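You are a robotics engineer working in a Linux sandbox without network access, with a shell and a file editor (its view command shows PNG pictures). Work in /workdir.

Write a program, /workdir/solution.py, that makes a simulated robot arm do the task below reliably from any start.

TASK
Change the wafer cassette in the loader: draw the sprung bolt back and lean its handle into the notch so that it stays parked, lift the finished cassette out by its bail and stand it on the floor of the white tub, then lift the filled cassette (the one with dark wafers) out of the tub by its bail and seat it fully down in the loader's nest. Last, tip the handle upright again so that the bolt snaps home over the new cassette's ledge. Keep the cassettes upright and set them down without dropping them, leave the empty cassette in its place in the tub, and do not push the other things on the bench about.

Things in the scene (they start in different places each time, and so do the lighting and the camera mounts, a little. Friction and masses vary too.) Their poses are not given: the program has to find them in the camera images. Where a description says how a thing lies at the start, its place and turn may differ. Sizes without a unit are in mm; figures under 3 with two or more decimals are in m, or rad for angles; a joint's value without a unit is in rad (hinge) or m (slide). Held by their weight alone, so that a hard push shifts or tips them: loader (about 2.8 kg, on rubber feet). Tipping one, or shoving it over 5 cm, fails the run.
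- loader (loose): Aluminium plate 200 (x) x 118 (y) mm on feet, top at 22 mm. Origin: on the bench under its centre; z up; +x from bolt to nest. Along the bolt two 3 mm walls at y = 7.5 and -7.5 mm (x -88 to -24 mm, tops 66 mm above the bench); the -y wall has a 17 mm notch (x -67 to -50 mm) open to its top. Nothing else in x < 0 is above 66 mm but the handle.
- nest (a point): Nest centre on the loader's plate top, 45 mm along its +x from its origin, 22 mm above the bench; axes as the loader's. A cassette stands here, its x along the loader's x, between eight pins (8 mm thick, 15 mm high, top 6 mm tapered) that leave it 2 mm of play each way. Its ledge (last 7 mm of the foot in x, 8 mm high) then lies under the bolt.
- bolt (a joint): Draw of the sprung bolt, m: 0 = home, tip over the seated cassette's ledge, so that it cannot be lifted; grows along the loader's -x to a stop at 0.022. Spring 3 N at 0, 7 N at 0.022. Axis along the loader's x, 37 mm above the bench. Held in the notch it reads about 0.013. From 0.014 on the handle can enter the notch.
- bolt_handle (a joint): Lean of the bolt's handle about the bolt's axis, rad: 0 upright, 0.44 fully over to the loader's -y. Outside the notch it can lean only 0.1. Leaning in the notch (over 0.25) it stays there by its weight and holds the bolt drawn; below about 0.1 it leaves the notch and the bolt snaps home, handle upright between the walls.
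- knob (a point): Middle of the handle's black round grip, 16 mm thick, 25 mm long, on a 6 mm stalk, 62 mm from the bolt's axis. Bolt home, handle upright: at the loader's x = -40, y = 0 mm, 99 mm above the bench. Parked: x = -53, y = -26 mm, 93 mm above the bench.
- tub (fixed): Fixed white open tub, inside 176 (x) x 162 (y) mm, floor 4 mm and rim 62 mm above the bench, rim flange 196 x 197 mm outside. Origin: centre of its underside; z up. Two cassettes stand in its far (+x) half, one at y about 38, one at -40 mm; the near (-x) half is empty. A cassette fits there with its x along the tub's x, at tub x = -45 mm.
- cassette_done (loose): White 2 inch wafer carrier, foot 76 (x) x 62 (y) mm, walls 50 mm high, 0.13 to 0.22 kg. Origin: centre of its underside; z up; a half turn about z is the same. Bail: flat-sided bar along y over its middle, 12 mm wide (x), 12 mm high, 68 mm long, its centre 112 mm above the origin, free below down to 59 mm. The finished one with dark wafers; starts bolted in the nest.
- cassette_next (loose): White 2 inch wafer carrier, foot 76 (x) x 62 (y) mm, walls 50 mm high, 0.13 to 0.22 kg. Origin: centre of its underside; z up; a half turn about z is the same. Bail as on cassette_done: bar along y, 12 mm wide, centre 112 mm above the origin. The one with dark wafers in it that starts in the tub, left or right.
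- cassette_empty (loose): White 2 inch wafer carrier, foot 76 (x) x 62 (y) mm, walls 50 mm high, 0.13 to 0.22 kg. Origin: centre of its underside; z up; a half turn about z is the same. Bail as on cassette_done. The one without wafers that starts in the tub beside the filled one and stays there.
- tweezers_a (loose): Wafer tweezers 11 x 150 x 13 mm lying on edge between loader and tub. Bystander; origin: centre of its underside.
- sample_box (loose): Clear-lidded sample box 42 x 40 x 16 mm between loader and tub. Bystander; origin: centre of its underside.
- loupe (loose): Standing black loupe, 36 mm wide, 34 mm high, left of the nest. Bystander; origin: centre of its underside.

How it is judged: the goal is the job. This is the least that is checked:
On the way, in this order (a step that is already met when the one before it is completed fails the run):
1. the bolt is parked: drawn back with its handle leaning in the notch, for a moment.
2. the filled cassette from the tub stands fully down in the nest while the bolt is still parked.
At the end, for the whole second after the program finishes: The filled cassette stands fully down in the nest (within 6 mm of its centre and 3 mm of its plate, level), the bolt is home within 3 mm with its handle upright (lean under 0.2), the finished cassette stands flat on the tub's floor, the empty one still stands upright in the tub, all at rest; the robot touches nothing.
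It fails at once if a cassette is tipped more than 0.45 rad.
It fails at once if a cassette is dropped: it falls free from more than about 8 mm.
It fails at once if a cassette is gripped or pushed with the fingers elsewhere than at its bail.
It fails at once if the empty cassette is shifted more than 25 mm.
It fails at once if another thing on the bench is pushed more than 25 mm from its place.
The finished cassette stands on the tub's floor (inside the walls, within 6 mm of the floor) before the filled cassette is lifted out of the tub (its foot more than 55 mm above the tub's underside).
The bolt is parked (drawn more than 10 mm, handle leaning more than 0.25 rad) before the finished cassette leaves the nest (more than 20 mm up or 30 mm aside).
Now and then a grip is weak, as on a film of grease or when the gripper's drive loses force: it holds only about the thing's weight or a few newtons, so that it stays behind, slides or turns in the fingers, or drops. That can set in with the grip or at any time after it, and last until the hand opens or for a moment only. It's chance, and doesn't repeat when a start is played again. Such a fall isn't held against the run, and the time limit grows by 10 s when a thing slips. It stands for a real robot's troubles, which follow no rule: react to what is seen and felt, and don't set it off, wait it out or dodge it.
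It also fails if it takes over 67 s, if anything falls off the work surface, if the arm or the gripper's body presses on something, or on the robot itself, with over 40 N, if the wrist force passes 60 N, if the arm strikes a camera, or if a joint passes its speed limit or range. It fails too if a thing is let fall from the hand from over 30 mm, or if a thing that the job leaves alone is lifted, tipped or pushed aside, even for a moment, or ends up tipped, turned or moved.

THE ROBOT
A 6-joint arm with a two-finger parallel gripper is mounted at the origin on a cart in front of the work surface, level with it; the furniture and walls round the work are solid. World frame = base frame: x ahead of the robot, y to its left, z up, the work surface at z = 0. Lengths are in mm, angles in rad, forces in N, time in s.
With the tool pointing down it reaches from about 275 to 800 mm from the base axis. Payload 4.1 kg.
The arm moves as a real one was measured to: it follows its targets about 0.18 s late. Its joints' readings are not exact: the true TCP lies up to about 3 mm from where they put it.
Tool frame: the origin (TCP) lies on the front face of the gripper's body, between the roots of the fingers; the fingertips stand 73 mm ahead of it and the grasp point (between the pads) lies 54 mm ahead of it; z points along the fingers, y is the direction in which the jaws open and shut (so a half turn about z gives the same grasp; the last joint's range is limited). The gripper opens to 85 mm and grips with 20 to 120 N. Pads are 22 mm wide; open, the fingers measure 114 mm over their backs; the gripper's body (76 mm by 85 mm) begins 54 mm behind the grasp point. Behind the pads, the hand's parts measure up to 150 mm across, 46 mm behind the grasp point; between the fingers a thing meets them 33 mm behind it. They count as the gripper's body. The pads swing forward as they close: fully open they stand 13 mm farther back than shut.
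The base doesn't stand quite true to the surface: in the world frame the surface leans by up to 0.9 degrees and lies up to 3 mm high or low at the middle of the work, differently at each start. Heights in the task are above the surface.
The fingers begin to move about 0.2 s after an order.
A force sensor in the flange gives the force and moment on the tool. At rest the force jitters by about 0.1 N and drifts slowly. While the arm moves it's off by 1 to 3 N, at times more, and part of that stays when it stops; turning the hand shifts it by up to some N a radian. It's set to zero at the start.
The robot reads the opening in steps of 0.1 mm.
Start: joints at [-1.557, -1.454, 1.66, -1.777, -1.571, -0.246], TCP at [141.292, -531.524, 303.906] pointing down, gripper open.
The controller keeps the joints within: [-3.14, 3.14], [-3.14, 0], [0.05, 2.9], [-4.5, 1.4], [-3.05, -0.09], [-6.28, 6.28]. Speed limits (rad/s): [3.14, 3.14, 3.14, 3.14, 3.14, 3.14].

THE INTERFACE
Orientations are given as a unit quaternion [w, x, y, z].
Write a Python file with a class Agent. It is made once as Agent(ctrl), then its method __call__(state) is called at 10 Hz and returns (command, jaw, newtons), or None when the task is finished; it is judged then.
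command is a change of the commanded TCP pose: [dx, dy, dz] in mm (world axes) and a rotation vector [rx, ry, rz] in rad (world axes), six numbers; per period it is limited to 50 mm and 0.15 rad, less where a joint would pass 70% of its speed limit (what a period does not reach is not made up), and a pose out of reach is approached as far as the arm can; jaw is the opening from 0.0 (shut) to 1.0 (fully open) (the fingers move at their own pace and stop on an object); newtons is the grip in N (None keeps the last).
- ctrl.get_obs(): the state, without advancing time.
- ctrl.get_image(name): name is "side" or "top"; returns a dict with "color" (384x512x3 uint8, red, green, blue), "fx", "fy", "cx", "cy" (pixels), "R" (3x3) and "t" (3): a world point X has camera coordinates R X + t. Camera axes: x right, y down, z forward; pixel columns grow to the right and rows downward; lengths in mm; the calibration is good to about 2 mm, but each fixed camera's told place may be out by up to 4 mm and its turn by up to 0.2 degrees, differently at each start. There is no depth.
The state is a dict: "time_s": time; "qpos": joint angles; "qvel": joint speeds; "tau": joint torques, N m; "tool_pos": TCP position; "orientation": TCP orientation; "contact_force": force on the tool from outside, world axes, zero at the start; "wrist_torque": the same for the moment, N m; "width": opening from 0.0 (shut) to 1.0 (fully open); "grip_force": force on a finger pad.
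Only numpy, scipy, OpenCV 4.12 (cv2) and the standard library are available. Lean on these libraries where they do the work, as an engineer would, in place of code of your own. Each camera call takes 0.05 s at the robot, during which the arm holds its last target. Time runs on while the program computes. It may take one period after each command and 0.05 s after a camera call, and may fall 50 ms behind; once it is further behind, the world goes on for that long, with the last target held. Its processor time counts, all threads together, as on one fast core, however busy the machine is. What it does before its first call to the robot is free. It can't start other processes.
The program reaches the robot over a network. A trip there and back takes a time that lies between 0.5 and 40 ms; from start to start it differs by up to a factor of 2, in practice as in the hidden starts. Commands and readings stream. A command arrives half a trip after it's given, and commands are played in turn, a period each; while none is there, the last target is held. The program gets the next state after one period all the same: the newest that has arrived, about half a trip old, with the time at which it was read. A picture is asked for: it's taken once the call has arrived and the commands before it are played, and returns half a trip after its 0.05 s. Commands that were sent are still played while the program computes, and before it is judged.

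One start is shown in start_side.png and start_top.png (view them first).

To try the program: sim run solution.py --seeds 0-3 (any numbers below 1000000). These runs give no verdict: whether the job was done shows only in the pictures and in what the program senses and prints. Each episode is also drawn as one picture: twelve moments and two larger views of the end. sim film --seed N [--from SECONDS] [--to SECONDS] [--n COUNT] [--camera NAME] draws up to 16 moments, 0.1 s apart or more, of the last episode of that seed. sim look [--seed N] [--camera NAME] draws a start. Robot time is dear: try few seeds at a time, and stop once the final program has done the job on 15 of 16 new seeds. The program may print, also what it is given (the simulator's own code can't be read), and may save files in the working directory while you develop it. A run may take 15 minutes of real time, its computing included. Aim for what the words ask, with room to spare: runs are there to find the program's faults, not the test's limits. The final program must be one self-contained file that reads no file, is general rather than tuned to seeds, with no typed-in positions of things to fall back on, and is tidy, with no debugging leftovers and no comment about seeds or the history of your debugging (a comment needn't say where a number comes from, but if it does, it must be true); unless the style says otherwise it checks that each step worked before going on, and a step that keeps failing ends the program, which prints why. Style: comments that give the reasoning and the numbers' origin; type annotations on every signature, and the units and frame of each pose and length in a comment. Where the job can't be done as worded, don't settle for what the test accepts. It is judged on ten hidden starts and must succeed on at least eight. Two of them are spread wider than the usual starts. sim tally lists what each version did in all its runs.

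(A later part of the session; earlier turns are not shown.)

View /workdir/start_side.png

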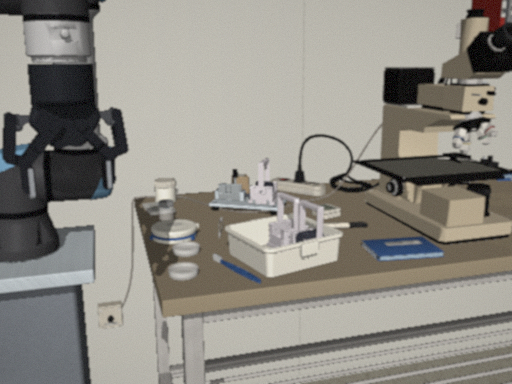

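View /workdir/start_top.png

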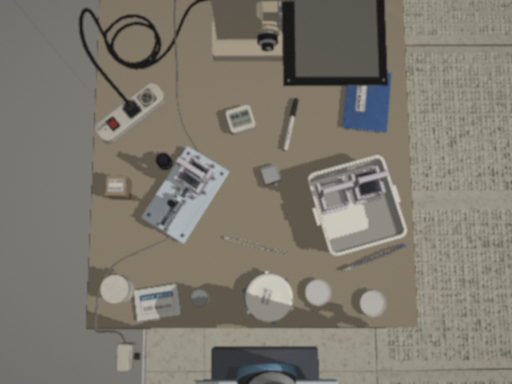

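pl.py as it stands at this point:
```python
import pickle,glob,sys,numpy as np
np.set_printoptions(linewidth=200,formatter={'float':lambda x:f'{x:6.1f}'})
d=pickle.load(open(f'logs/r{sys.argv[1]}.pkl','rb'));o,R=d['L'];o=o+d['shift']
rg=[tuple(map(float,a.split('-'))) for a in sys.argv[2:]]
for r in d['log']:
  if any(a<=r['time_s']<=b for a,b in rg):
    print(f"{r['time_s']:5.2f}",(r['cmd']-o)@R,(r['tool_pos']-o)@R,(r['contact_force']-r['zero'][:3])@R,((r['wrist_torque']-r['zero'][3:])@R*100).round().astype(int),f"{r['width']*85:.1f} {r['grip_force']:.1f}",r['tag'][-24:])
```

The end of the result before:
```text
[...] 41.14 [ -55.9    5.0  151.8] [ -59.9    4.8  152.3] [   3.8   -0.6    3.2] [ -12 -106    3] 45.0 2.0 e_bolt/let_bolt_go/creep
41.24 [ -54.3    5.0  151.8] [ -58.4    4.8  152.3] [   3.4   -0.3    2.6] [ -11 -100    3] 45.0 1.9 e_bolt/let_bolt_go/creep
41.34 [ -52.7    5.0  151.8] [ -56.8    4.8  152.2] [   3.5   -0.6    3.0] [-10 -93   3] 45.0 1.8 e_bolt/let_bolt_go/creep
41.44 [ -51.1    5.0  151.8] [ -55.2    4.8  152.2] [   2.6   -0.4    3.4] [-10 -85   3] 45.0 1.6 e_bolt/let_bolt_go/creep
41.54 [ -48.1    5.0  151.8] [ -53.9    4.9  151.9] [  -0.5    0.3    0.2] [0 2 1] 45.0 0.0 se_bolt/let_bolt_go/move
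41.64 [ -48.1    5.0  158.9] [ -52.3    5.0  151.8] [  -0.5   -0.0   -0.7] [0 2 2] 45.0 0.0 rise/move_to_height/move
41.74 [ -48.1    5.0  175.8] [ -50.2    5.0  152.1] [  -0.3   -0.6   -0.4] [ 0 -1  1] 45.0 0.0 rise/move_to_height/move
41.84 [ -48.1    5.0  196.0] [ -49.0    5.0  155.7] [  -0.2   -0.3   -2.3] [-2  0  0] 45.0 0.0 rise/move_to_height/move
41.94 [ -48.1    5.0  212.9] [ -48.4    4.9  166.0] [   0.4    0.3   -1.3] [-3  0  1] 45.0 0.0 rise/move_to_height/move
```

```bash
cd /workdir; sim run dev.py --seeds 2-7
```

```text
seed 2: ran (44.97 s, 0.12 s of it while the program computed)
  peaks (forces smoothed over 0.04 s; joint_speed as a share of its limit): {'wrist_N': 9.79, 'joint_speed': 0.42}
  printed:
     14.1 let_bolt_go 12.7
     14.1 park_bolt ('shift', array([-7.3, -4.9,  0. ]), 'yaws', 0.03, -0.04)
     23.6 set_down [ 0.  -0.1 -4.3]
     25.7 look (array([-46.3, -37.7,   4. ]), 0.6, 0.0)
     25.7 transfer ('shift diff', array([ 2.5,  2.9, -4.3]))
     35.5 set_down [-0.   0.  -0.4]
     37.5 look (array([43.6, -2.3, 22. ]), -1.7, 0.0)
     37.5 transfer ('shift diff', array([ 1.3,  2.3, -0.4]))
     43.4 let_bolt_go -0.1
    the cassette is changed
    log 565_127 min grip 26.6
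seed 3: ran (43.17 s, 0.12 s of it while the program computed)
  peaks (forces smoothed over 0.04 s; joint_speed as a share of its limit): {'wrist_N': 9.0, 'joint_speed': 0.44}
  printed:
     13.2 let_bolt_go 12.7
     13.2 park_bolt ('shift', array([-3.2, -0.2,  0. ]), 'yaws', 0.12, -0.2)
     22.0 set_down [-0. -0. -2.]
     24.0 look (array([-44.1,  31.3,   4. ]), 0.4, 0.0)
     24.0 transfer ('shift diff', array([ 0.5,  1.8, -2. ]))
     33.6 set_down [ 0.1  0.  -1.2]
     35.6 look (array([43.6, -0.2, 22. ]), -1.4, 0.0)
     35.6 transfer ('shift diff', array([ 1.4,  0.4, -1.2]))
     41.5 let_bolt_go -0.0
    the cassette is changed
    log 527_142 min grip 24.6
seed 4: ran (45.25 s, 0.13 s of it while the program computed)
  peaks (forces smoothed over 0.04 s; joint_speed as a share of its limit): {'wrist_N': 17.64, 'joint_speed': 0.43}
  printed:
     13.5 let_bolt_go 12.6
     13.5 park_bolt ('shift', array([ 0.1, -3.8,  0. ]), 'yaws', -0.62, -0.16)
     20.9 set_down [ 0.2 -0.1  7.5]
     22.9 look (array([-45.7, -36. ,   4. ]), -0.4, 0.0)
     22.9 transfer ('shift diff', array([2.2, 1.8, 7.5]))
     35.7 set_down [-0.4  0.7  6.5]
     37.6 look (array([45.3,  0.6, 22. ]), 0.0, 0.0)
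     37.6 transfer ('shift diff', array([-0.5,  0.5,  6.5]))
     43.6 let_bolt_go -0.1
    the cassette is changed
    log 503_214 min grip 9.1
seed 5: ran (44.05 s, 0.13 s of it while the program computed)
  peaks (forces smoothed over 0.04 s; joint_speed as a share of its limit): {'wrist_N': 8.93, 'joint_speed': 0.52}
  printed:
     13.6 let_bolt_go 12.7
     13.6 park_bolt ('shift', array([-0.3, -3. ,  0. ]), 'yaws', 0.61, 0.1)
     22.9 set_down [ 0.  -0.  -4.3]
     25.0 look (array([-44. ,  32.7,   4. ]), 0.7, 0.0)
     25.0 transfer ('shift diff', array([ 0. ,  0.4, -4.3]))
     34.5 set_down [ 0.  -0.  -0.3]
     36.5 look (array([44.5,  0.1, 22. ]), -0.8, 0.0)
     36.5 transfer ('shift diff', array([ 0.5,  0.2, -0.3]))
     42.5 let_bolt_go -0.1
    the cassette is changed
    log 538_205 min grip 25.1
seed 6: ran (52.83 s, 0.72 s of it while the program computed)
  peaks (forces smoothed over 0.04 s; joint_speed as a share of its limit): {'wrist_N': 17.61, 'joint_speed': 0.44}
  printed:
     13.7 let_bolt_go 12.7
     13.7 park_bolt ('shift', array([-3.7, -2.4,  0. ]), 'yaws', -0.17, -0.1)
    moving the finished cassette: the cassette slipped out of the fingers
     18.6 look (array([44.7, -0.1, 22. ]), 0.0, 0.0)
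    the finished cassette is not in its place
     28.2 set_down [ 0.1 -0.1  0.1]
     30.2 look (array([-43.7, -38.5,   4. ]), -0.7, 0.0)
     30.2 transfer ('shift diff', array([0.2, 3.7, 0.1]))
     43.4 set_down [1.8 3.  6.8]
     45.3 look (array([47.6,  1.7, 22. ]), 0.2, 0.0)
     45.3 transfer ('shift diff', array([-0.5,  1.4,  6.8]))
     51.1 let_bolt_go -0.0
    the cassette is changed
    log 545_150 min grip 0.0
seed 7: ran (45.13 s, 0.11 s of it while the program computed)
  peaks (forces smoothed over 0.04 s; joint_speed as a share of its limit): {'wrist_N': 9.92, 'joint_speed': 0.43}
  printed:
     14.3 let_bolt_go 14.0
     14.3 park_bolt ('shift', array([-5.8, -5.3,  0. ]), 'yaws', -0.38, 0.19)
     23.9 set_down [ 0.  -0.1 -5.4]
     26.0 look (array([-48.1,  30.8,   4. ]), -0.7, 0.0)
     26.0 transfer ('shift diff', array([ 3.7,  2.4, -5.4]))
     35.6 set_down [ 0.1  0.1 -1.3]
     37.6 look (array([45. , -0.3, 22. ]), -0.8, 0.0)
     37.6 transfer ('shift diff', array([ 0.2,  0.4, -1.3]))
     43.5 let_bolt_go -0.1
    the cassette is changed
    log 552_193 min grip 26.5
seed 2 drawn, picture: /workdir/pics/film_16_2.png
seed 3 drawn, picture: /workdir/pics/film_16_3.png
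seed 4 drawn, picture: /workdir/pics/film_16_4.png
seed 5 drawn, picture: /workdir/pics/film_16_5.png
seed 6 drawn, picture: /workdir/pics/film_16_6.png
seed 7 drawn, picture: /workdir/pics/film_16_7.png
6 run
```

```bash
cd /workdir; python3 pl.py 503_214 15.5-21.3 ; echo; python3 pl.py 503_214 30.5-36.1; echo; python3 pl.py 545_150 15.3-17.2  39.5-43.8
```

View /workdir/pics/film_16_6.png

```text
15.54 [  45.0    0.0  188.0] [  45.0   -0.0  188.0] [   0.2   -0.0    0.5] [-1  4  0] 11.4 27.3 ransfer/pick_up/set_jaws
15.64 [  45.0    0.0  189.3] [  45.0    0.0  188.0] [   0.0    0.4    0.5] [0 5 1] 11.4 27.3 transfer/pick_up/move
15.74 [  45.0    0.0  192.7] [  45.0   -0.0  188.1] [  -0.2    0.2   -0.7] [ 1  6 -1] 11.4 27.2 transfer/pick_up/move
15.84 [  45.0    0.0  197.0] [  44.9   -0.1  188.7] [  -0.9   -0.1   -1.3] [-1  3  0] 11.4 27.0 transfer/pick_up/move
15.94 [  45.0    0.0  201.3] [  44.9   -0.0  190.9] [  -0.1    0.5   -1.2] [ -2 -12   0] 11.8 9.1 transfer/pick_up/move
16.04 [  45.0    0.0  204.7] [  45.0   -0.0  194.3] [  -0.9    0.1   -2.2] [1 8 1] 11.4 27.1 transfer/pick_up/move
16.14 [  45.0    0.0  206.0] [  45.0   -0.0  198.2] [  -0.9   -0.1   -1.6] [-1  2  0] 11.4 26.8 transfer/pick_up/move
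16.24 [  45.0    0.0  211.5] [  45.0   -0.0  201.9] [  -1.1   -0.1   -1.6] [-2  1  1] 11.4 26.8 transfer/pick_up/move
16.34 [  45.0    0.0  225.8] [  45.0   -0.0  204.6] [  -0.6    0.1   -2.3] [-1  1 -2] 11.4 26.8 transfer/pick_up/move
16.44 [  45.0    0.0  245.4] [  44.9   -0.1  208.9] [  -0.5    0.8   -2.5] [0 1 0] 11.4 26.8 transfer/pick_up/move
16.54 [  45.0    0.0  266.6] [  45.0   -0.0  218.4] [   0.0   -0.2   -2.5] [-1  1  1] 11.4 26.8 transfer/pick_up/move
16.64 [  45.0    0.0  286.2] [  45.1    0.1  233.6] [   1.5   -0.2   -2.6] [-2  0  1] 11.4 26.8 transfer/pick_up/move
16.74 [  45.0    0.0  300.5] [  45.3    0.2  252.4] [  -0.0    0.3   -2.4] [-2  2  1] 11.4 26.8 transfer/pick_up/move
16.84 [  45.0    0.0  306.0] [  45.4    0.3  271.8] [  -1.5    0.4   -1.2] [0 1 0] 11.4 26.8 transfer/pick_up/move
16.94 [  45.0    0.0  306.0] [  45.3    0.3  288.3] [  -1.0    1.1   -0.3] [0 2 0] 11.4 26.8 transfer/pick_up/wait
17.04 [  46.8   -3.2  306.0] [  45.2    0.2  298.9] [  -0.7    1.3   -0.3] [-1  2 -1] 11.4 26.8 transfer/move
17.14 [  51.9  -12.1  306.0] [  45.2   -0.1  303.5] [  -0.8    0.5   -1.2] [2 4 0] 11.4 26.8 transfer/move
17.24 [  59.8  -26.1  306.0] [  46.2   -2.1  305.1] [  -0.2    1.4   -1.6] [ 9  6 -1] 11.4 26.8 transfer/move
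17.34 [  70.2  -44.4  306.0] [  49.5   -8.0  305.6] [  -1.2    2.1   -0.9] [11  8  1] 11.4 26.8 transfer/move
17.44 [  82.5  -66.2  306.0] [  55.6  -18.5  305.8] [  -0.9    1.8   -1.3] [13  8 -1] 11.4 26.8 transfer/move
17.54 [  96.3  -90.6  306.0] [  64.3  -33.5  305.9] [  -1.4    1.5   -1.0] [9 6 0] 11.4 26.8 transfer/move
17.64 [ 111.3 -117.0  306.0] [  75.2  -52.4  305.9] [   0.3    0.4   -1.8] [ 8  5 -1] 11.4 26.8 transfer/move
17.74 [ 126.9 -144.6  306.0] [  88.0  -74.5  306.0] [   0.5    1.9   -1.2] [5 4 0] 11.4 26.8 transfer/move
17.84 [ 142.7 -172.5  306.0] [ 102.1  -99.1  306.0] [  -0.8   -0.9   -0.7] [4 5 0] 11.4 26.8 transfer/move
17.94 [ 158.4 -200.1  306.0] [ 117.2 -125.4  306.0] [  -0.7    0.8   -1.7] [-1  3  0] 11.4 26.8 transfer/move
18.04 [ 173.3 -226.5  306.0] [ 132.7 -152.7  306.0] [  -0.5   -0.1    0.0] [ 0  3 -1] 11.4 26.8 transfer/move
18.14 [ 187.2 -251.0  306.0] [ 148.3 -180.1  306.0] [  -0.5    0.2   -1.0] [-4  1 -1] 11.4 26.8 transfer/move
18.24 [ 199.5 -272.7  306.0] [ 163.4 -206.9  305.9] [   1.2   -0.8   -2.0] [-3 -2  0] 11.4 26.8 transfer/move
18.34 [ 209.8 -291.0  306.0] [ 177.7 -232.4  305.9] [   1.0   -1.0   -2.3] [-7 -4 -1] 11.4 26.8 transfer/move
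18.44 [ 217.8 -305.0  306.0] [ 190.8 -255.7  305.9] [   0.1   -0.8   -0.4] [-8 -2 -1] 11.4 26.8 transfer/move
18.54 [ 222.9 -314.0  306.0] [ 202.2 -276.2  305.9] [  -0.3   -0.9   -0.8] [-11  -4  -1] 11.4 26.8 transfer/move
18.64 [ 224.6 -317.1  306.0] [ 211.4 -292.9  305.9] [   0.3   -0.7   -1.5] [-13  -5  -1] 11.4 26.8 transfer/move
18.74 [ 224.6 -317.1  306.0] [ 218.2 -305.2  305.9] [   0.5   -0.9   -1.5] [-13  -5  -1] 11.4 26.8 transfer/set_down/wait
18.84 [ 224.6 -317.1  303.1] [ 222.1 -312.4  305.8] [   0.2   -1.0   -1.8] [-13  -4   0] 11.4 26.8 down/move_to_height/move
18.94 [ 224.6 -317.1  295.2] [ 223.8 -315.5  305.7] [   0.5   -1.0   -0.7] [-8 -3 -1] 11.4 26.8 down/move_to_height/move
19.04 [ 224.6 -317.1  283.4] [ 224.4 -316.6  304.0] [   0.1   -0.9   -0.3] [-5 -1  0] 11.4 26.8 down/move_to_height/move
19.14 [ 224.6 -317.1  268.7] [ 224.6 -317.0  298.9] [   0.6   -0.3    0.0] [-3  1 -1] 11.4 26.8 down/move_to_height/move
19.24 [ 224.6 -317.1  252.4] [ 224.8 -317.1  289.9] [  -0.5   -0.8   -0.3] [-3  1  0] 11.4 26.8 down/move_to_height/move
19.34 [ 224.6 -317.1  235.6] [ 224.9 -317.1  277.5] [   0.4   -0.4    0.4] [-3  0 -1] 11.4 26.8 down/move_to_height/move
19.44 [ 224.6 -317.1  219.3] [ 224.9 -317.1  262.9] [  -1.2   -1.4   -0.8] [-3  1 -1] 11.4 26.8 down/move_to_height/move
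19.54 [ 224.6 -317.1  204.6] [ 225.0 -317.1  246.9] [  -0.4   -0.3   -1.1] [-2  2 -1] 11.4 26.8 down/move_to_height/move
19.64 [ 224.6 -317.1  192.8] [ 225.0 -317.1  230.7] [   0.7   -0.2   -1.2] [-1  0 -1] 11.4 26.8 down/move_to_height/move
19.74 [ 224.6 -317.1  184.9] [ 224.9 -317.1  215.4] [  -0.2   -1.6   -2.0] [-4  2 -1] 11.4 26.8 down/move_to_height/move
19.84 [ 224.6 -317.1  182.0] [ 224.8 -317.1  202.1] [   0.6   -1.1   -1.3] [-3  0 -1] 11.4 26.8 down/move_to_height/move
19.94 [ 224.6 -317.1  182.0] [ 224.7 -317.2  191.9] [   0.2   -0.3   -1.9] [-2  1 -2] 11.4 26.8 transfer/set_down/settle
20.04 [ 224.6 -317.1  182.0] [ 224.6 -317.2  185.9] [   1.0   -0.7   -1.8] [-4 -2 -1] 11.4 26.8 transfer/set_down/settle
20.14 [ 224.6 -317.1  182.0] [ 224.6 -317.2  183.2] [  -0.1    0.1   -1.0] [-3  2  0] 11.4 26.8 transfer/set_down/settle
20.24 [ 224.6 -317.1  180.8] [ 224.6 -317.2  182.3] [   0.0   -0.4   -0.1] [ 0  0 -1] 11.4 26.8 transfer/set_down
20.34 [ 224.6 -317.1  179.6] [ 224.6 -317.2  182.0] [   0.3   -0.5    0.5] [ 0 -2  1] 11.4 26.8 transfer/set_down
20.44 [ 224.6 -317.1  178.4] [ 224.6 -317.2  181.3] [   0.3    0.6    0.3] [ 3 -2 -1] 11.4 26.8 transfer/set_down
20.54 [ 224.6 -317.1  177.2] [ 224.6 -317.2  180.2] [   0.4   -0.6    0.3] [ 1 -1  0] 11.4 26.8 transfer/set_down
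20.64 [ 224.6 -317.1  176.6] [ 224.6 -317.2  179.1] [   0.2   -0.4    0.3] [-1 -2 -1] 11.4 26.8 transfer/set_down
20.74 [ 224.6 -317.1  176.0] [ 224.6 -317.2  178.0] [   0.4   -0.9    1.5] [-4 -9  0] 11.4 27.0 transfer/set_down
20.84 [ 224.9 -317.2  179.5] [ 224.9 -317.2  177.5] [   1.9   -0.8    8.4] [ -7 -22   0] 11.4 27.8 transfer/set_down
20.94 [ 224.9 -317.2  177.5] [ 225.1 -317.2  177.5] [   1.2   -1.2    8.5] [ -8 -14   0] 11.4 27.9 transfer/set_jaws/wait
21.04 [ 224.9 -317.2  177.5] [ 224.8 -317.2  178.0] [  -0.8   -0.6    0.8] [1 7 1] 11.4 26.9 transfer/set_jaws/wait
21.14 [ 224.9 -317.2  177.5] [ 224.9 -317.2  178.0] [  -0.1   -0.9    1.9] [-4 -4  1] 11.4 27.0 transfer/set_jaws/wait
21.24 [ 224.9 -317.2  177.5] [ 224.9 -317.2  177.7] [  -0.2   -0.7    1.7] [ 0 -1  2] 24.6 0.0 transfer/set_jaws

30.59 [  45.0    0.0  201.0] [  44.9   -0.1  204.0] [  -0.2    0.3    0.1] [-1  0 -1] 11.4 26.2 transfer/set_down
30.69 [  45.0    0.0  199.8] [  44.9   -0.1  202.9] [  -0.1    0.3   -0.5] [ 0 -2 -1] 11.4 26.2 transfer/set_down
30.79 [  45.0    0.0  198.6] [  44.9   -0.1  201.6] [   0.0   -0.2    0.3] [0 0 0] 11.4 26.2 transfer/set_down
30.89 [  45.0    0.0  197.4] [  44.9   -0.1  200.5] [   0.0   -0.4   -0.4] [-1 -1 -1] 11.4 26.2 transfer/set_down
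30.99 [  45.0    0.0  196.2] [  44.9   -0.1  199.3] [  -0.5   -0.6   -0.4] [-3  0  1] 11.4 26.2 transfer/set_down
31.09 [  45.0    0.0  195.0] [  44.9   -0.1  198.1] [   0.2   -0.0   -0.4] [-1 -2  1] 11.4 26.2 transfer/set_down
31.19 [  45.0    0.0  193.8] [  44.9   -0.1  196.9] [   0.5   -0.0   -0.2] [-1 -1  0] 11.4 26.2 transfer/set_down
31.29 [  45.0    0.0  192.6] [  44.9   -0.1  195.7] [  -0.0   -0.4    0.3] [-2 -1  0] 11.4 26.2 transfer/set_down
31.39 [  45.0    0.0  196.6] [  45.0    0.0  194.6] [  -0.9    0.4    6.9] [17 28  1] 11.4 27.1 transfer/set_down
31.49 [  43.0    0.2  196.6] [  45.1    0.3  194.5] [  -2.0    0.1   10.8] [-9 57 -2] 11.4 27.6 transfer/set_down/move
31.59 [  43.0    0.2  196.6] [  44.8    0.0  195.0] [   0.4   -0.5   -0.8] [ 3 -7 -1] 11.4 26.2 transfer/set_down/wait
31.69 [  43.0    0.2  196.6] [  43.9    0.1  195.8] [   0.2   -0.4   -0.3] [-1 -2  0] 11.4 26.2 transfer/set_down/wait
31.79 [  43.0    0.2  195.4] [  43.3    0.1  196.2] [   0.2   -0.2   -1.2] [-2 -2 -1] 11.4 26.2 transfer/set_down
31.89 [  43.0    0.2  194.2] [  43.1    0.1  196.3] [   0.5   -0.5   -0.6] [ -1 -13   0] 11.4 26.2 transfer/set_down
31.99 [  43.0    0.2  193.0] [  43.0    0.1  195.8] [   0.9   -0.5   -0.0] [ -1 -14   0] 11.4 26.2 transfer/set_down
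32.09 [  43.1    0.3  191.8] [  43.0    0.2  194.8] [   0.8    0.0    3.2] [ 12 -33   0] 11.4 26.7 transfer/set_down
32.19 [  43.3    0.5  196.4] [  43.3    0.5  194.4] [  -1.2    0.8   13.0] [23 37  2] 11.4 28.0 transfer/set_down
32.29 [  41.3    0.1  196.4] [  43.3    0.6  194.3] [  -3.4   -1.5   17.0] [-43  84   1] 11.4 28.5 transfer/set_down/move
32.39 [  41.3    0.1  196.4] [  43.1    0.4  194.8] [   0.3   -0.4   -0.3] [-14  -8   3] 11.4 26.3 transfer/set_down/wait
32.49 [  41.3    0.1  196.4] [  42.3    0.2  195.6] [   1.2   -0.4   -1.3] [  0 -46   2] 11.4 26.1 transfer/set_down/wait
32.59 [  41.6    0.1  195.2] [  41.7    0.1  196.1] [   1.9   -0.1   -1.2] [  3 -70   2] 11.4 26.1 transfer/set_down
32.69 [  41.9    0.2  194.0] [  41.6    0.1  196.2] [   1.7    0.1   -0.8] [  3 -78   4] 11.4 26.1 transfer/set_down
32.79 [  42.2    0.2  192.8] [  41.7    0.1  195.7] [   1.7   -0.0    0.2] [  0 -74   3] 11.4 26.2 transfer/set_down
32.89 [  42.1    0.2  197.0] [  42.1    0.2  195.0] [   2.7    0.2    5.2] [ 11 -91   4] 11.4 26.9 transfer/set_down
32.99 [  44.1    0.3  197.0] [  42.5    0.3  194.7] [   3.0    0.4    7.9] [  3 -83   4] 11.4 27.3 transfer/set_down/move
33.09 [  44.1    0.3  197.0] [  42.3    0.1  195.3] [   0.7   -0.8   -0.7] [ -4 -42   2] 11.4 26.1 transfer/set_down/wait
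33.19 [  44.1    0.3  197.0] [  43.1    0.2  196.2] [   0.0   -0.1   -0.6] [ -1 -10   1] 11.4 26.2 transfer/set_down/wait
33.29 [  44.1    0.3  195.8] [  43.6    0.2  196.6] [   0.1   -0.2   -0.5] [-1 -2  0] 11.4 26.2 transfer/set_down
33.39 [  44.1    0.3  194.6] [  43.9    0.3  196.6] [   0.0   -0.2   -0.8] [-2  0  0] 11.4 26.2 transfer/set_down
33.49 [  44.1    0.3  193.4] [  44.0    0.3  196.1] [  -0.5    0.0   -1.0] [-2 -1  0] 11.4 26.2 transfer/set_down
33.59 [  44.1    0.3  192.2] [  44.0    0.3  195.1] [  -0.0   -0.3   -0.7] [-2 -1  1] 11.4 26.2 transfer/set_down
33.69 [  44.1    0.5  196.5] [  44.1    0.5  194.5] [  -1.6    0.6   10.8] [14 53 -1] 11.4 27.6 transfer/set_down
33.79 [  42.1    0.2  196.5] [  44.2    0.7  194.4] [  -2.2   -0.7   14.6] [-33  71   0] 11.4 28.2 transfer/set_down/move
33.89 [  42.1    0.2  196.5] [  43.9    0.4  194.9] [   0.4    0.0   -0.5] [-1 -2  0] 11.4 26.2 transfer/set_down/wait
33.99 [  42.1    0.2  196.5] [  43.0    0.3  195.7] [   0.5    0.1   -0.5] [ -1 -12   0] 11.4 26.2 transfer/set_down/wait
34.09 [  42.3    0.2  195.3] [  42.5    0.2  196.1] [   1.0    0.3   -1.1] [  1 -35   1] 11.4 26.2 transfer/set_down
34.19 [  42.5    0.2  194.1] [  42.3    0.2  196.2] [   1.6   -0.0   -0.6] [  4 -47   1] 11.4 26.2 transfer/set_down
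34.29 [  42.7    0.2  192.9] [  42.3    0.2  195.7] [   1.0    0.0    0.1] [ -2 -43   1] 11.4 26.2 transfer/set_down
34.39 [  42.6    0.2  196.9] [  42.6    0.2  194.9] [   1.9    0.3    4.0] [ 12 -63   2] 11.4 26.8 transfer/set_down
34.49 [  44.6    0.5  196.9] [  42.9    0.4  194.6] [   2.0    0.2    7.0] [  5 -56   1] 11.4 27.2 transfer/set_down/move
34.59 [  44.6    0.5  196.9] [  42.8    0.2  195.2] [   0.9   -0.3   -0.6] [  0 -22   1] 11.4 26.2 transfer/set_down/wait
34.69 [  44.6    0.5  196.9] [  43.5    0.3  196.1] [   0.1    0.1   -0.3] [-1 -2  0] 11.4 26.2 transfer/set_down/wait
34.79 [  44.6    0.5  195.7] [  44.1    0.4  196.5] [  -0.0   -0.1   -1.0] [-1 -1  0] 11.4 26.2 transfer/set_down
34.89 [  44.6    0.5  194.5] [  44.4    0.4  196.5] [   0.2    0.1   -0.9] [-2 -3  0] 11.4 26.2 transfer/set_down
34.99 [  44.6    0.5  193.3] [  44.5    0.4  196.0] [   0.2   -0.1   -0.5] [-1 -1  0] 11.4 26.2 transfer/set_down
35.09 [  44.6    0.5  192.1] [  44.5    0.4  195.0] [   0.3   -0.1   -0.1] [-1  0  1] 11.4 26.2 transfer/set_down
35.19 [  44.6    0.7  196.5] [  44.6    0.7  194.5] [  -2.2    0.8   11.7] [13 60 -2] 11.4 27.7 transfer/set_down
35.29 [  42.7    0.4  196.5] [  44.8    0.9  194.4] [  -2.7   -1.1   15.3] [-36  75   1] 11.4 28.3 transfer/set_down/move
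35.39 [  42.7    0.4  196.5] [  44.4    0.6  194.9] [  -0.1   -0.6   -0.2] [-3 -2  0] 11.4 26.2 transfer/set_down/wait
35.49 [  42.7    0.4  196.5] [  43.6    0.5  195.6] [  -0.6    0.2   -0.7] [-3  0  1] 11.4 26.2 transfer/set_down/wait
35.59 [  44.6    0.7  196.5] [  43.0    0.4  196.1] [   0.3   -0.4   -1.0] [ -2 -14   1] 11.4 26.2 transfer/set_down
35.69 [  44.6    0.7  194.5] [  42.9    0.3  196.2] [   0.2   -0.5   -0.9] [ -2 -14   0] 11.4 26.2 transfer/set_jaws/wait
35.79 [  44.6    0.7  194.5] [  43.7    0.5  196.2] [  -0.0    0.2   -0.5] [-2 -2  1] 11.4 26.2 transfer/set_jaws/wait
35.89 [  44.6    0.7  194.5] [  44.2    0.6  195.3] [  -0.1    0.1   -0.3] [-1 -1  0] 11.4 26.2 transfer/set_jaws/wait
35.99 [  44.6    0.7  194.5] [  44.5    0.7  194.8] [  -0.0   -0.0    1.8] [ 2 -1  0] 24.6 0.0 transfer/set_jaws
36.09 [  44.6    0.7  194.5] [  44.6    0.7  194.6] [  -0.4    0.5    1.8] [ 2 -1  0] 39.4 0.0 transfer/set_jaws

15.32 [  45.0   -0.0  188.0] [  45.0    0.0  188.2] [  -0.3   -0.6    0.0] [0 0 1] 45.0 0.0 er/pick_up/set_jaws/wait
15.43 [  45.0   -0.0  188.0] [  45.0   -0.0  188.0] [   0.0   -0.3    0.2] [ 1 -1  0] 45.0 0.0 er/pick_up/set_jaws/wait
15.53 [  45.0   -0.0  188.0] [  45.0    0.0  188.0] [   0.0   -0.3    0.1] [ 0 -1  0] 33.0 0.0 ransfer/pick_up/set_jaws
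15.62 [  45.0   -0.0  188.0] [  45.0    0.0  188.0] [  -0.2   -0.5    0.3] [ 1 -1 -1] 18.1 0.0 ransfer/pick_up/set_jaws
15.72 [  45.0   -0.0  188.0] [  45.0   -0.0  188.0] [   0.2   -0.3    0.3] [-4  4  0] 11.4 27.1 ransfer/pick_up/set_jaws
15.82 [  45.0   -0.0  189.3] [  45.0   -0.0  188.0] [  -0.0   -0.4    0.4] [-4  5 -1] 11.4 27.1 transfer/pick_up/move
15.93 [  45.0   -0.0  192.7] [  45.0   -0.0  188.0] [  -0.2   -0.4   -0.9] [-3 12  1] 11.5 24.8 transfer/pick_up/move
16.02 [  45.0   -0.0  197.0] [  44.9   -0.0  188.6] [  -0.1   -0.4   -1.4] [-1  0  1] 11.7 12.7 transfer/pick_up/move
16.12 [  45.0   -0.0  201.3] [  44.9   -0.0  190.6] [  -0.7   -0.6   -1.1] [-1  3  1] 11.7 11.9 transfer/pick_up/move
16.23 [  45.0   -0.0  204.7] [  44.9   -0.0  194.0] [  -1.2   -0.9   -1.5] [-2  3  2] 11.7 10.7 transfer/pick_up/move
16.32 [  45.0   -0.0  206.0] [  45.0    0.0  197.9] [  -0.5   -0.7   -1.9] [-2  2  1] 11.7 9.5 transfer/pick_up/move
16.43 [  45.0   -0.0  211.5] [  45.0    0.0  201.6] [   0.3   -0.3   -2.3] [-3  1  0] 11.5 11.9 transfer/pick_up/move
16.52 [  45.0   -0.0  225.8] [  45.0   -0.0  204.3] [  -0.1   -0.5   -1.9] [-2 -3  1] 11.5 12.2 transfer/pick_up/move
16.62 [  45.0   -0.0  245.4] [  44.9   -0.0  208.4] [   0.6   -1.1   -3.3] [-3 -8  1] 11.5 12.2 transfer/pick_up/move
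16.73 [  45.0   -0.0  266.6] [  45.0   -0.0  217.4] [  -0.3   -1.2   -2.0] [-5 -3  3] 6.8 0.0 transfer/pick_up/move
16.82 [  45.0   -0.0  266.6] [  45.2    0.0  232.3] [  -0.5    0.5   -1.0] [-1 -3  1] 0.0 0.0 transfer/set_jaws/wait
16.93 [  45.0   -0.0  266.6] [  45.4    0.1  250.2] [  -0.1   -0.7    1.7] [-3 -3  2] 0.0 0.0 transfer/set_jaws/wait
17.02 [  45.0   -0.0  266.6] [  45.4    0.1  260.9] [  -0.4   -1.5   -0.5] [-4 -4  1] 0.0 0.0 transfer/set_jaws/wait
17.12 [  45.0   -0.0  266.6] [  45.1    0.0  264.8] [  -0.1   -0.4   -0.6] [-2 -3  0] 12.0 0.0 transfer/set_jaws
39.56 [  46.7    1.1  192.0] [  46.7    1.1  195.1] [  -0.6   -0.1   -0.0] [-1  1  2] 11.4 27.1 transfer/set_down
39.66 [  47.0    1.2  196.5] [  47.0    1.2  194.5] [   1.3    0.4    9.3] [ 14 -24   2] 11.4 28.2 transfer/set_down
39.76 [  47.8    1.7  196.5] [  47.3    1.3  194.3] [   1.4    0.8   13.0] [ 16 -22   2] 11.4 28.8 transfer/set_down/move
39.86 [  48.7    2.3  196.5] [  47.0    1.2  194.8] [  -0.4   -0.5    1.0] [-10  15   0] 11.4 27.1 transfer/set_down/move
39.96 [  48.7    2.3  196.5] [  47.3    1.5  195.6] [  -0.5   -0.3   -0.4] [-6 28  1] 11.4 27.0 transfer/set_down/wait
40.06 [  48.7    2.3  196.5] [  47.9    1.9  196.0] [  -1.3   -0.9   -0.4] [-16  55   2] 11.4 27.0 transfer/set_down/wait
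40.16 [  48.4    2.2  195.3] [  48.2    2.1  196.2] [  -1.7   -0.6    0.1] [-19  70   3] 11.4 27.0 transfer/set_down
40.26 [  48.1    2.1  194.1] [  48.4    2.2  196.1] [  -2.0   -0.4    0.3] [-18  76   3] 11.4 27.1 transfer/set_down
40.36 [  47.8    2.1  192.9] [  48.3    2.2  195.7] [  -1.8   -0.2    0.3] [-7 71  3] 11.4 27.1 transfer/set_down
40.46 [  47.5    2.1  191.7] [  48.1    2.2  194.7] [  -2.0    0.2    0.1] [ 0 62  4] 11.4 27.1 transfer/set_down
40.56 [  48.1    2.3  196.3] [  48.1    2.3  194.3] [  -3.4    2.2   13.0] [ 48 110   3] 11.4 28.8 transfer/set_down
40.66 [  46.2    3.0  196.3] [  48.0    2.5  194.2] [  -4.3    1.9   17.5] [ 33 139   2] 11.4 29.4 transfer/set_down/move
40.76 [  46.2    3.0  196.3] [  47.7    2.4  194.7] [  -0.6   -0.2   -0.0] [-8 44  1] 11.4 27.1 transfer/set_down/wait
40.86 [  46.2    3.0  196.3] [  47.0    2.6  195.4] [  -0.2   -0.1   -0.9] [-16  10   1] 11.4 27.0 transfer/set_down/wait
40.96 [  46.2    2.9  195.1] [  46.5    2.8  195.9] [   0.6   -0.6   -0.7] [-23  -7   2] 11.4 27.0 transfer/set_down
41.06 [  46.2    2.7  193.9] [  46.3    2.8  196.0] [   0.7   -1.1   -0.7] [-29  -9   2] 11.4 27.0 transfer/set_down
41.16 [  46.2    2.6  192.7] [  46.2    2.8  195.6] [   0.6   -1.4   -0.4] [-30  -3   3] 11.4 27.0 transfer/set_down
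41.26 [  46.3    2.7  196.8] [  46.3    2.7  194.8] [   2.0   -0.9    4.5] [-24 -26   0] 11.4 27.7 transfer/set_down
41.36 [  47.8    1.4  196.8] [  46.6    2.7  194.5] [   2.1   -0.5    8.6] [-20 -26   1] 11.4 28.2 transfer/set_down/move
41.46 [  47.8    1.4  196.8] [  46.3    2.6  195.0] [   0.2   -0.5   -0.4] [-19   1   2] 11.4 27.0 transfer/set_down/wait
41.56 [  47.8    1.4  196.8] [  47.0    2.1  196.0] [  -0.6    0.1   -0.5] [ 0 13  2] 11.4 27.0 transfer/set_down/wait
41.66 [  47.7    1.4  195.6] [  47.4    1.7  196.3] [  -0.5   -0.5   -0.9] [ 3 31  2] 11.4 27.0 transfer/set_down
41.76 [  47.6    1.5  194.4] [  47.6    1.5  196.4] [  -0.5    0.4   -0.1] [ 7 38  3] 11.4 27.0 transfer/set_down
41.86 [  47.4    1.5  193.2] [  47.6    1.5  195.9] [  -0.6    0.4   -0.1] [ 1 39  2] 11.4 27.0 transfer/set_down
41.96 [  47.2    1.5  192.0] [  47.5    1.5  195.0] [  -0.9    0.1   -0.3] [-1 33  1] 11.4 27.0 transfer/set_down
42.06 [  47.7    1.6  196.4] [  47.7    1.6  194.4] [   0.9    1.3    8.6] [28  1  2] 11.4 28.2 transfer/set_down
42.16 [  46.8    3.4  196.4] [  47.8    1.8  194.3] [  -0.5    2.4   13.7] [39 34  2] 11.4 28.9 transfer/set_down/move
42.26 [  46.8    3.4  196.4] [  47.5    1.7  194.8] [  -0.7    0.1   -0.1] [-10  39   1] 11.4 27.0 transfer/set_down/wait
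42.36 [  46.8    3.4  196.4] [  47.1    2.4  195.5] [  -0.0   -0.3   -0.4] [-5 15  1] 11.4 27.0 transfer/set_down/wait
42.46 [  46.8    3.3  195.2] [  46.9    3.0  196.0] [   0.3   -1.1   -0.8] [-32   4   2] 11.4 27.0 transfer/set_down
42.56 [  46.8    3.1  194.0] [  46.8    3.2  196.1] [   0.7   -1.3   -0.8] [-44  -2   1] 11.4 27.0 transfer/set_down
42.66 [  46.8    2.9  192.8] [  46.8    3.1  195.7] [   1.1   -1.4    0.2] [-46   1   1] 11.4 27.1 transfer/set_down
42.76 [  46.8    3.0  196.8] [  46.8    3.0  194.8] [   1.9   -1.6    3.9] [-60 -25   1] 11.4 27.6 transfer/set_down
42.86 [  47.2    2.1  196.8] [  47.1    2.9  194.6] [   1.9   -1.3    7.6] [-49 -23   1] 11.4 28.1 transfer/set_down/move
42.96 [  47.6    1.2  196.8] [  46.8    2.8  195.1] [   0.4   -0.7   -0.4] [-28   7   2] 11.4 27.0 transfer/set_down/move
43.06 [  47.6    1.2  196.8] [  47.0    2.5  196.0] [  -0.1   -0.1   -0.4] [-11  13   1] 11.4 27.0 transfer/set_down/wait
43.16 [  47.6    1.2  196.8] [  47.2    1.8  196.4] [  -0.0    0.5   -0.3] [ 5 22  0] 11.4 27.0 transfer/set_down/wait
43.26 [  46.8    3.0  196.8] [  47.4    1.4  196.5] [  -0.2    0.8   -0.4] [ 7 26  0] 11.4 27.0 transfer/set_down
43.36 [  46.8    3.0  194.8] [  47.4    1.4  196.6] [   0.0    0.4   -0.4] [ 3 25  1] 11.4 27.0 transfer/set_jaws/wait
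43.46 [  46.8    3.0  194.8] [  47.1    2.0  196.5] [   0.2   -0.0   -0.3] [-5 15 -1] 11.4 27.0 transfer/set_jaws/wait
43.56 [  46.8    3.0  194.8] [  46.9    2.6  195.7] [   0.3   -0.1   -0.4] [-18   6   0] 11.4 27.0 transfer/set_jaws/wait
43.66 [  46.8    3.0  194.8] [  46.9    2.9  195.2] [   0.4    0.1    0.7] [-1 -3 -1] 23.3 0.0 transfer/set_jaws
43.76 [  46.8    3.0  194.8] [  46.8    2.9  194.9] [   0.5    0.5    1.1] [ 0 -2 -1] 38.1 0.0 transfer/set_jaws
```

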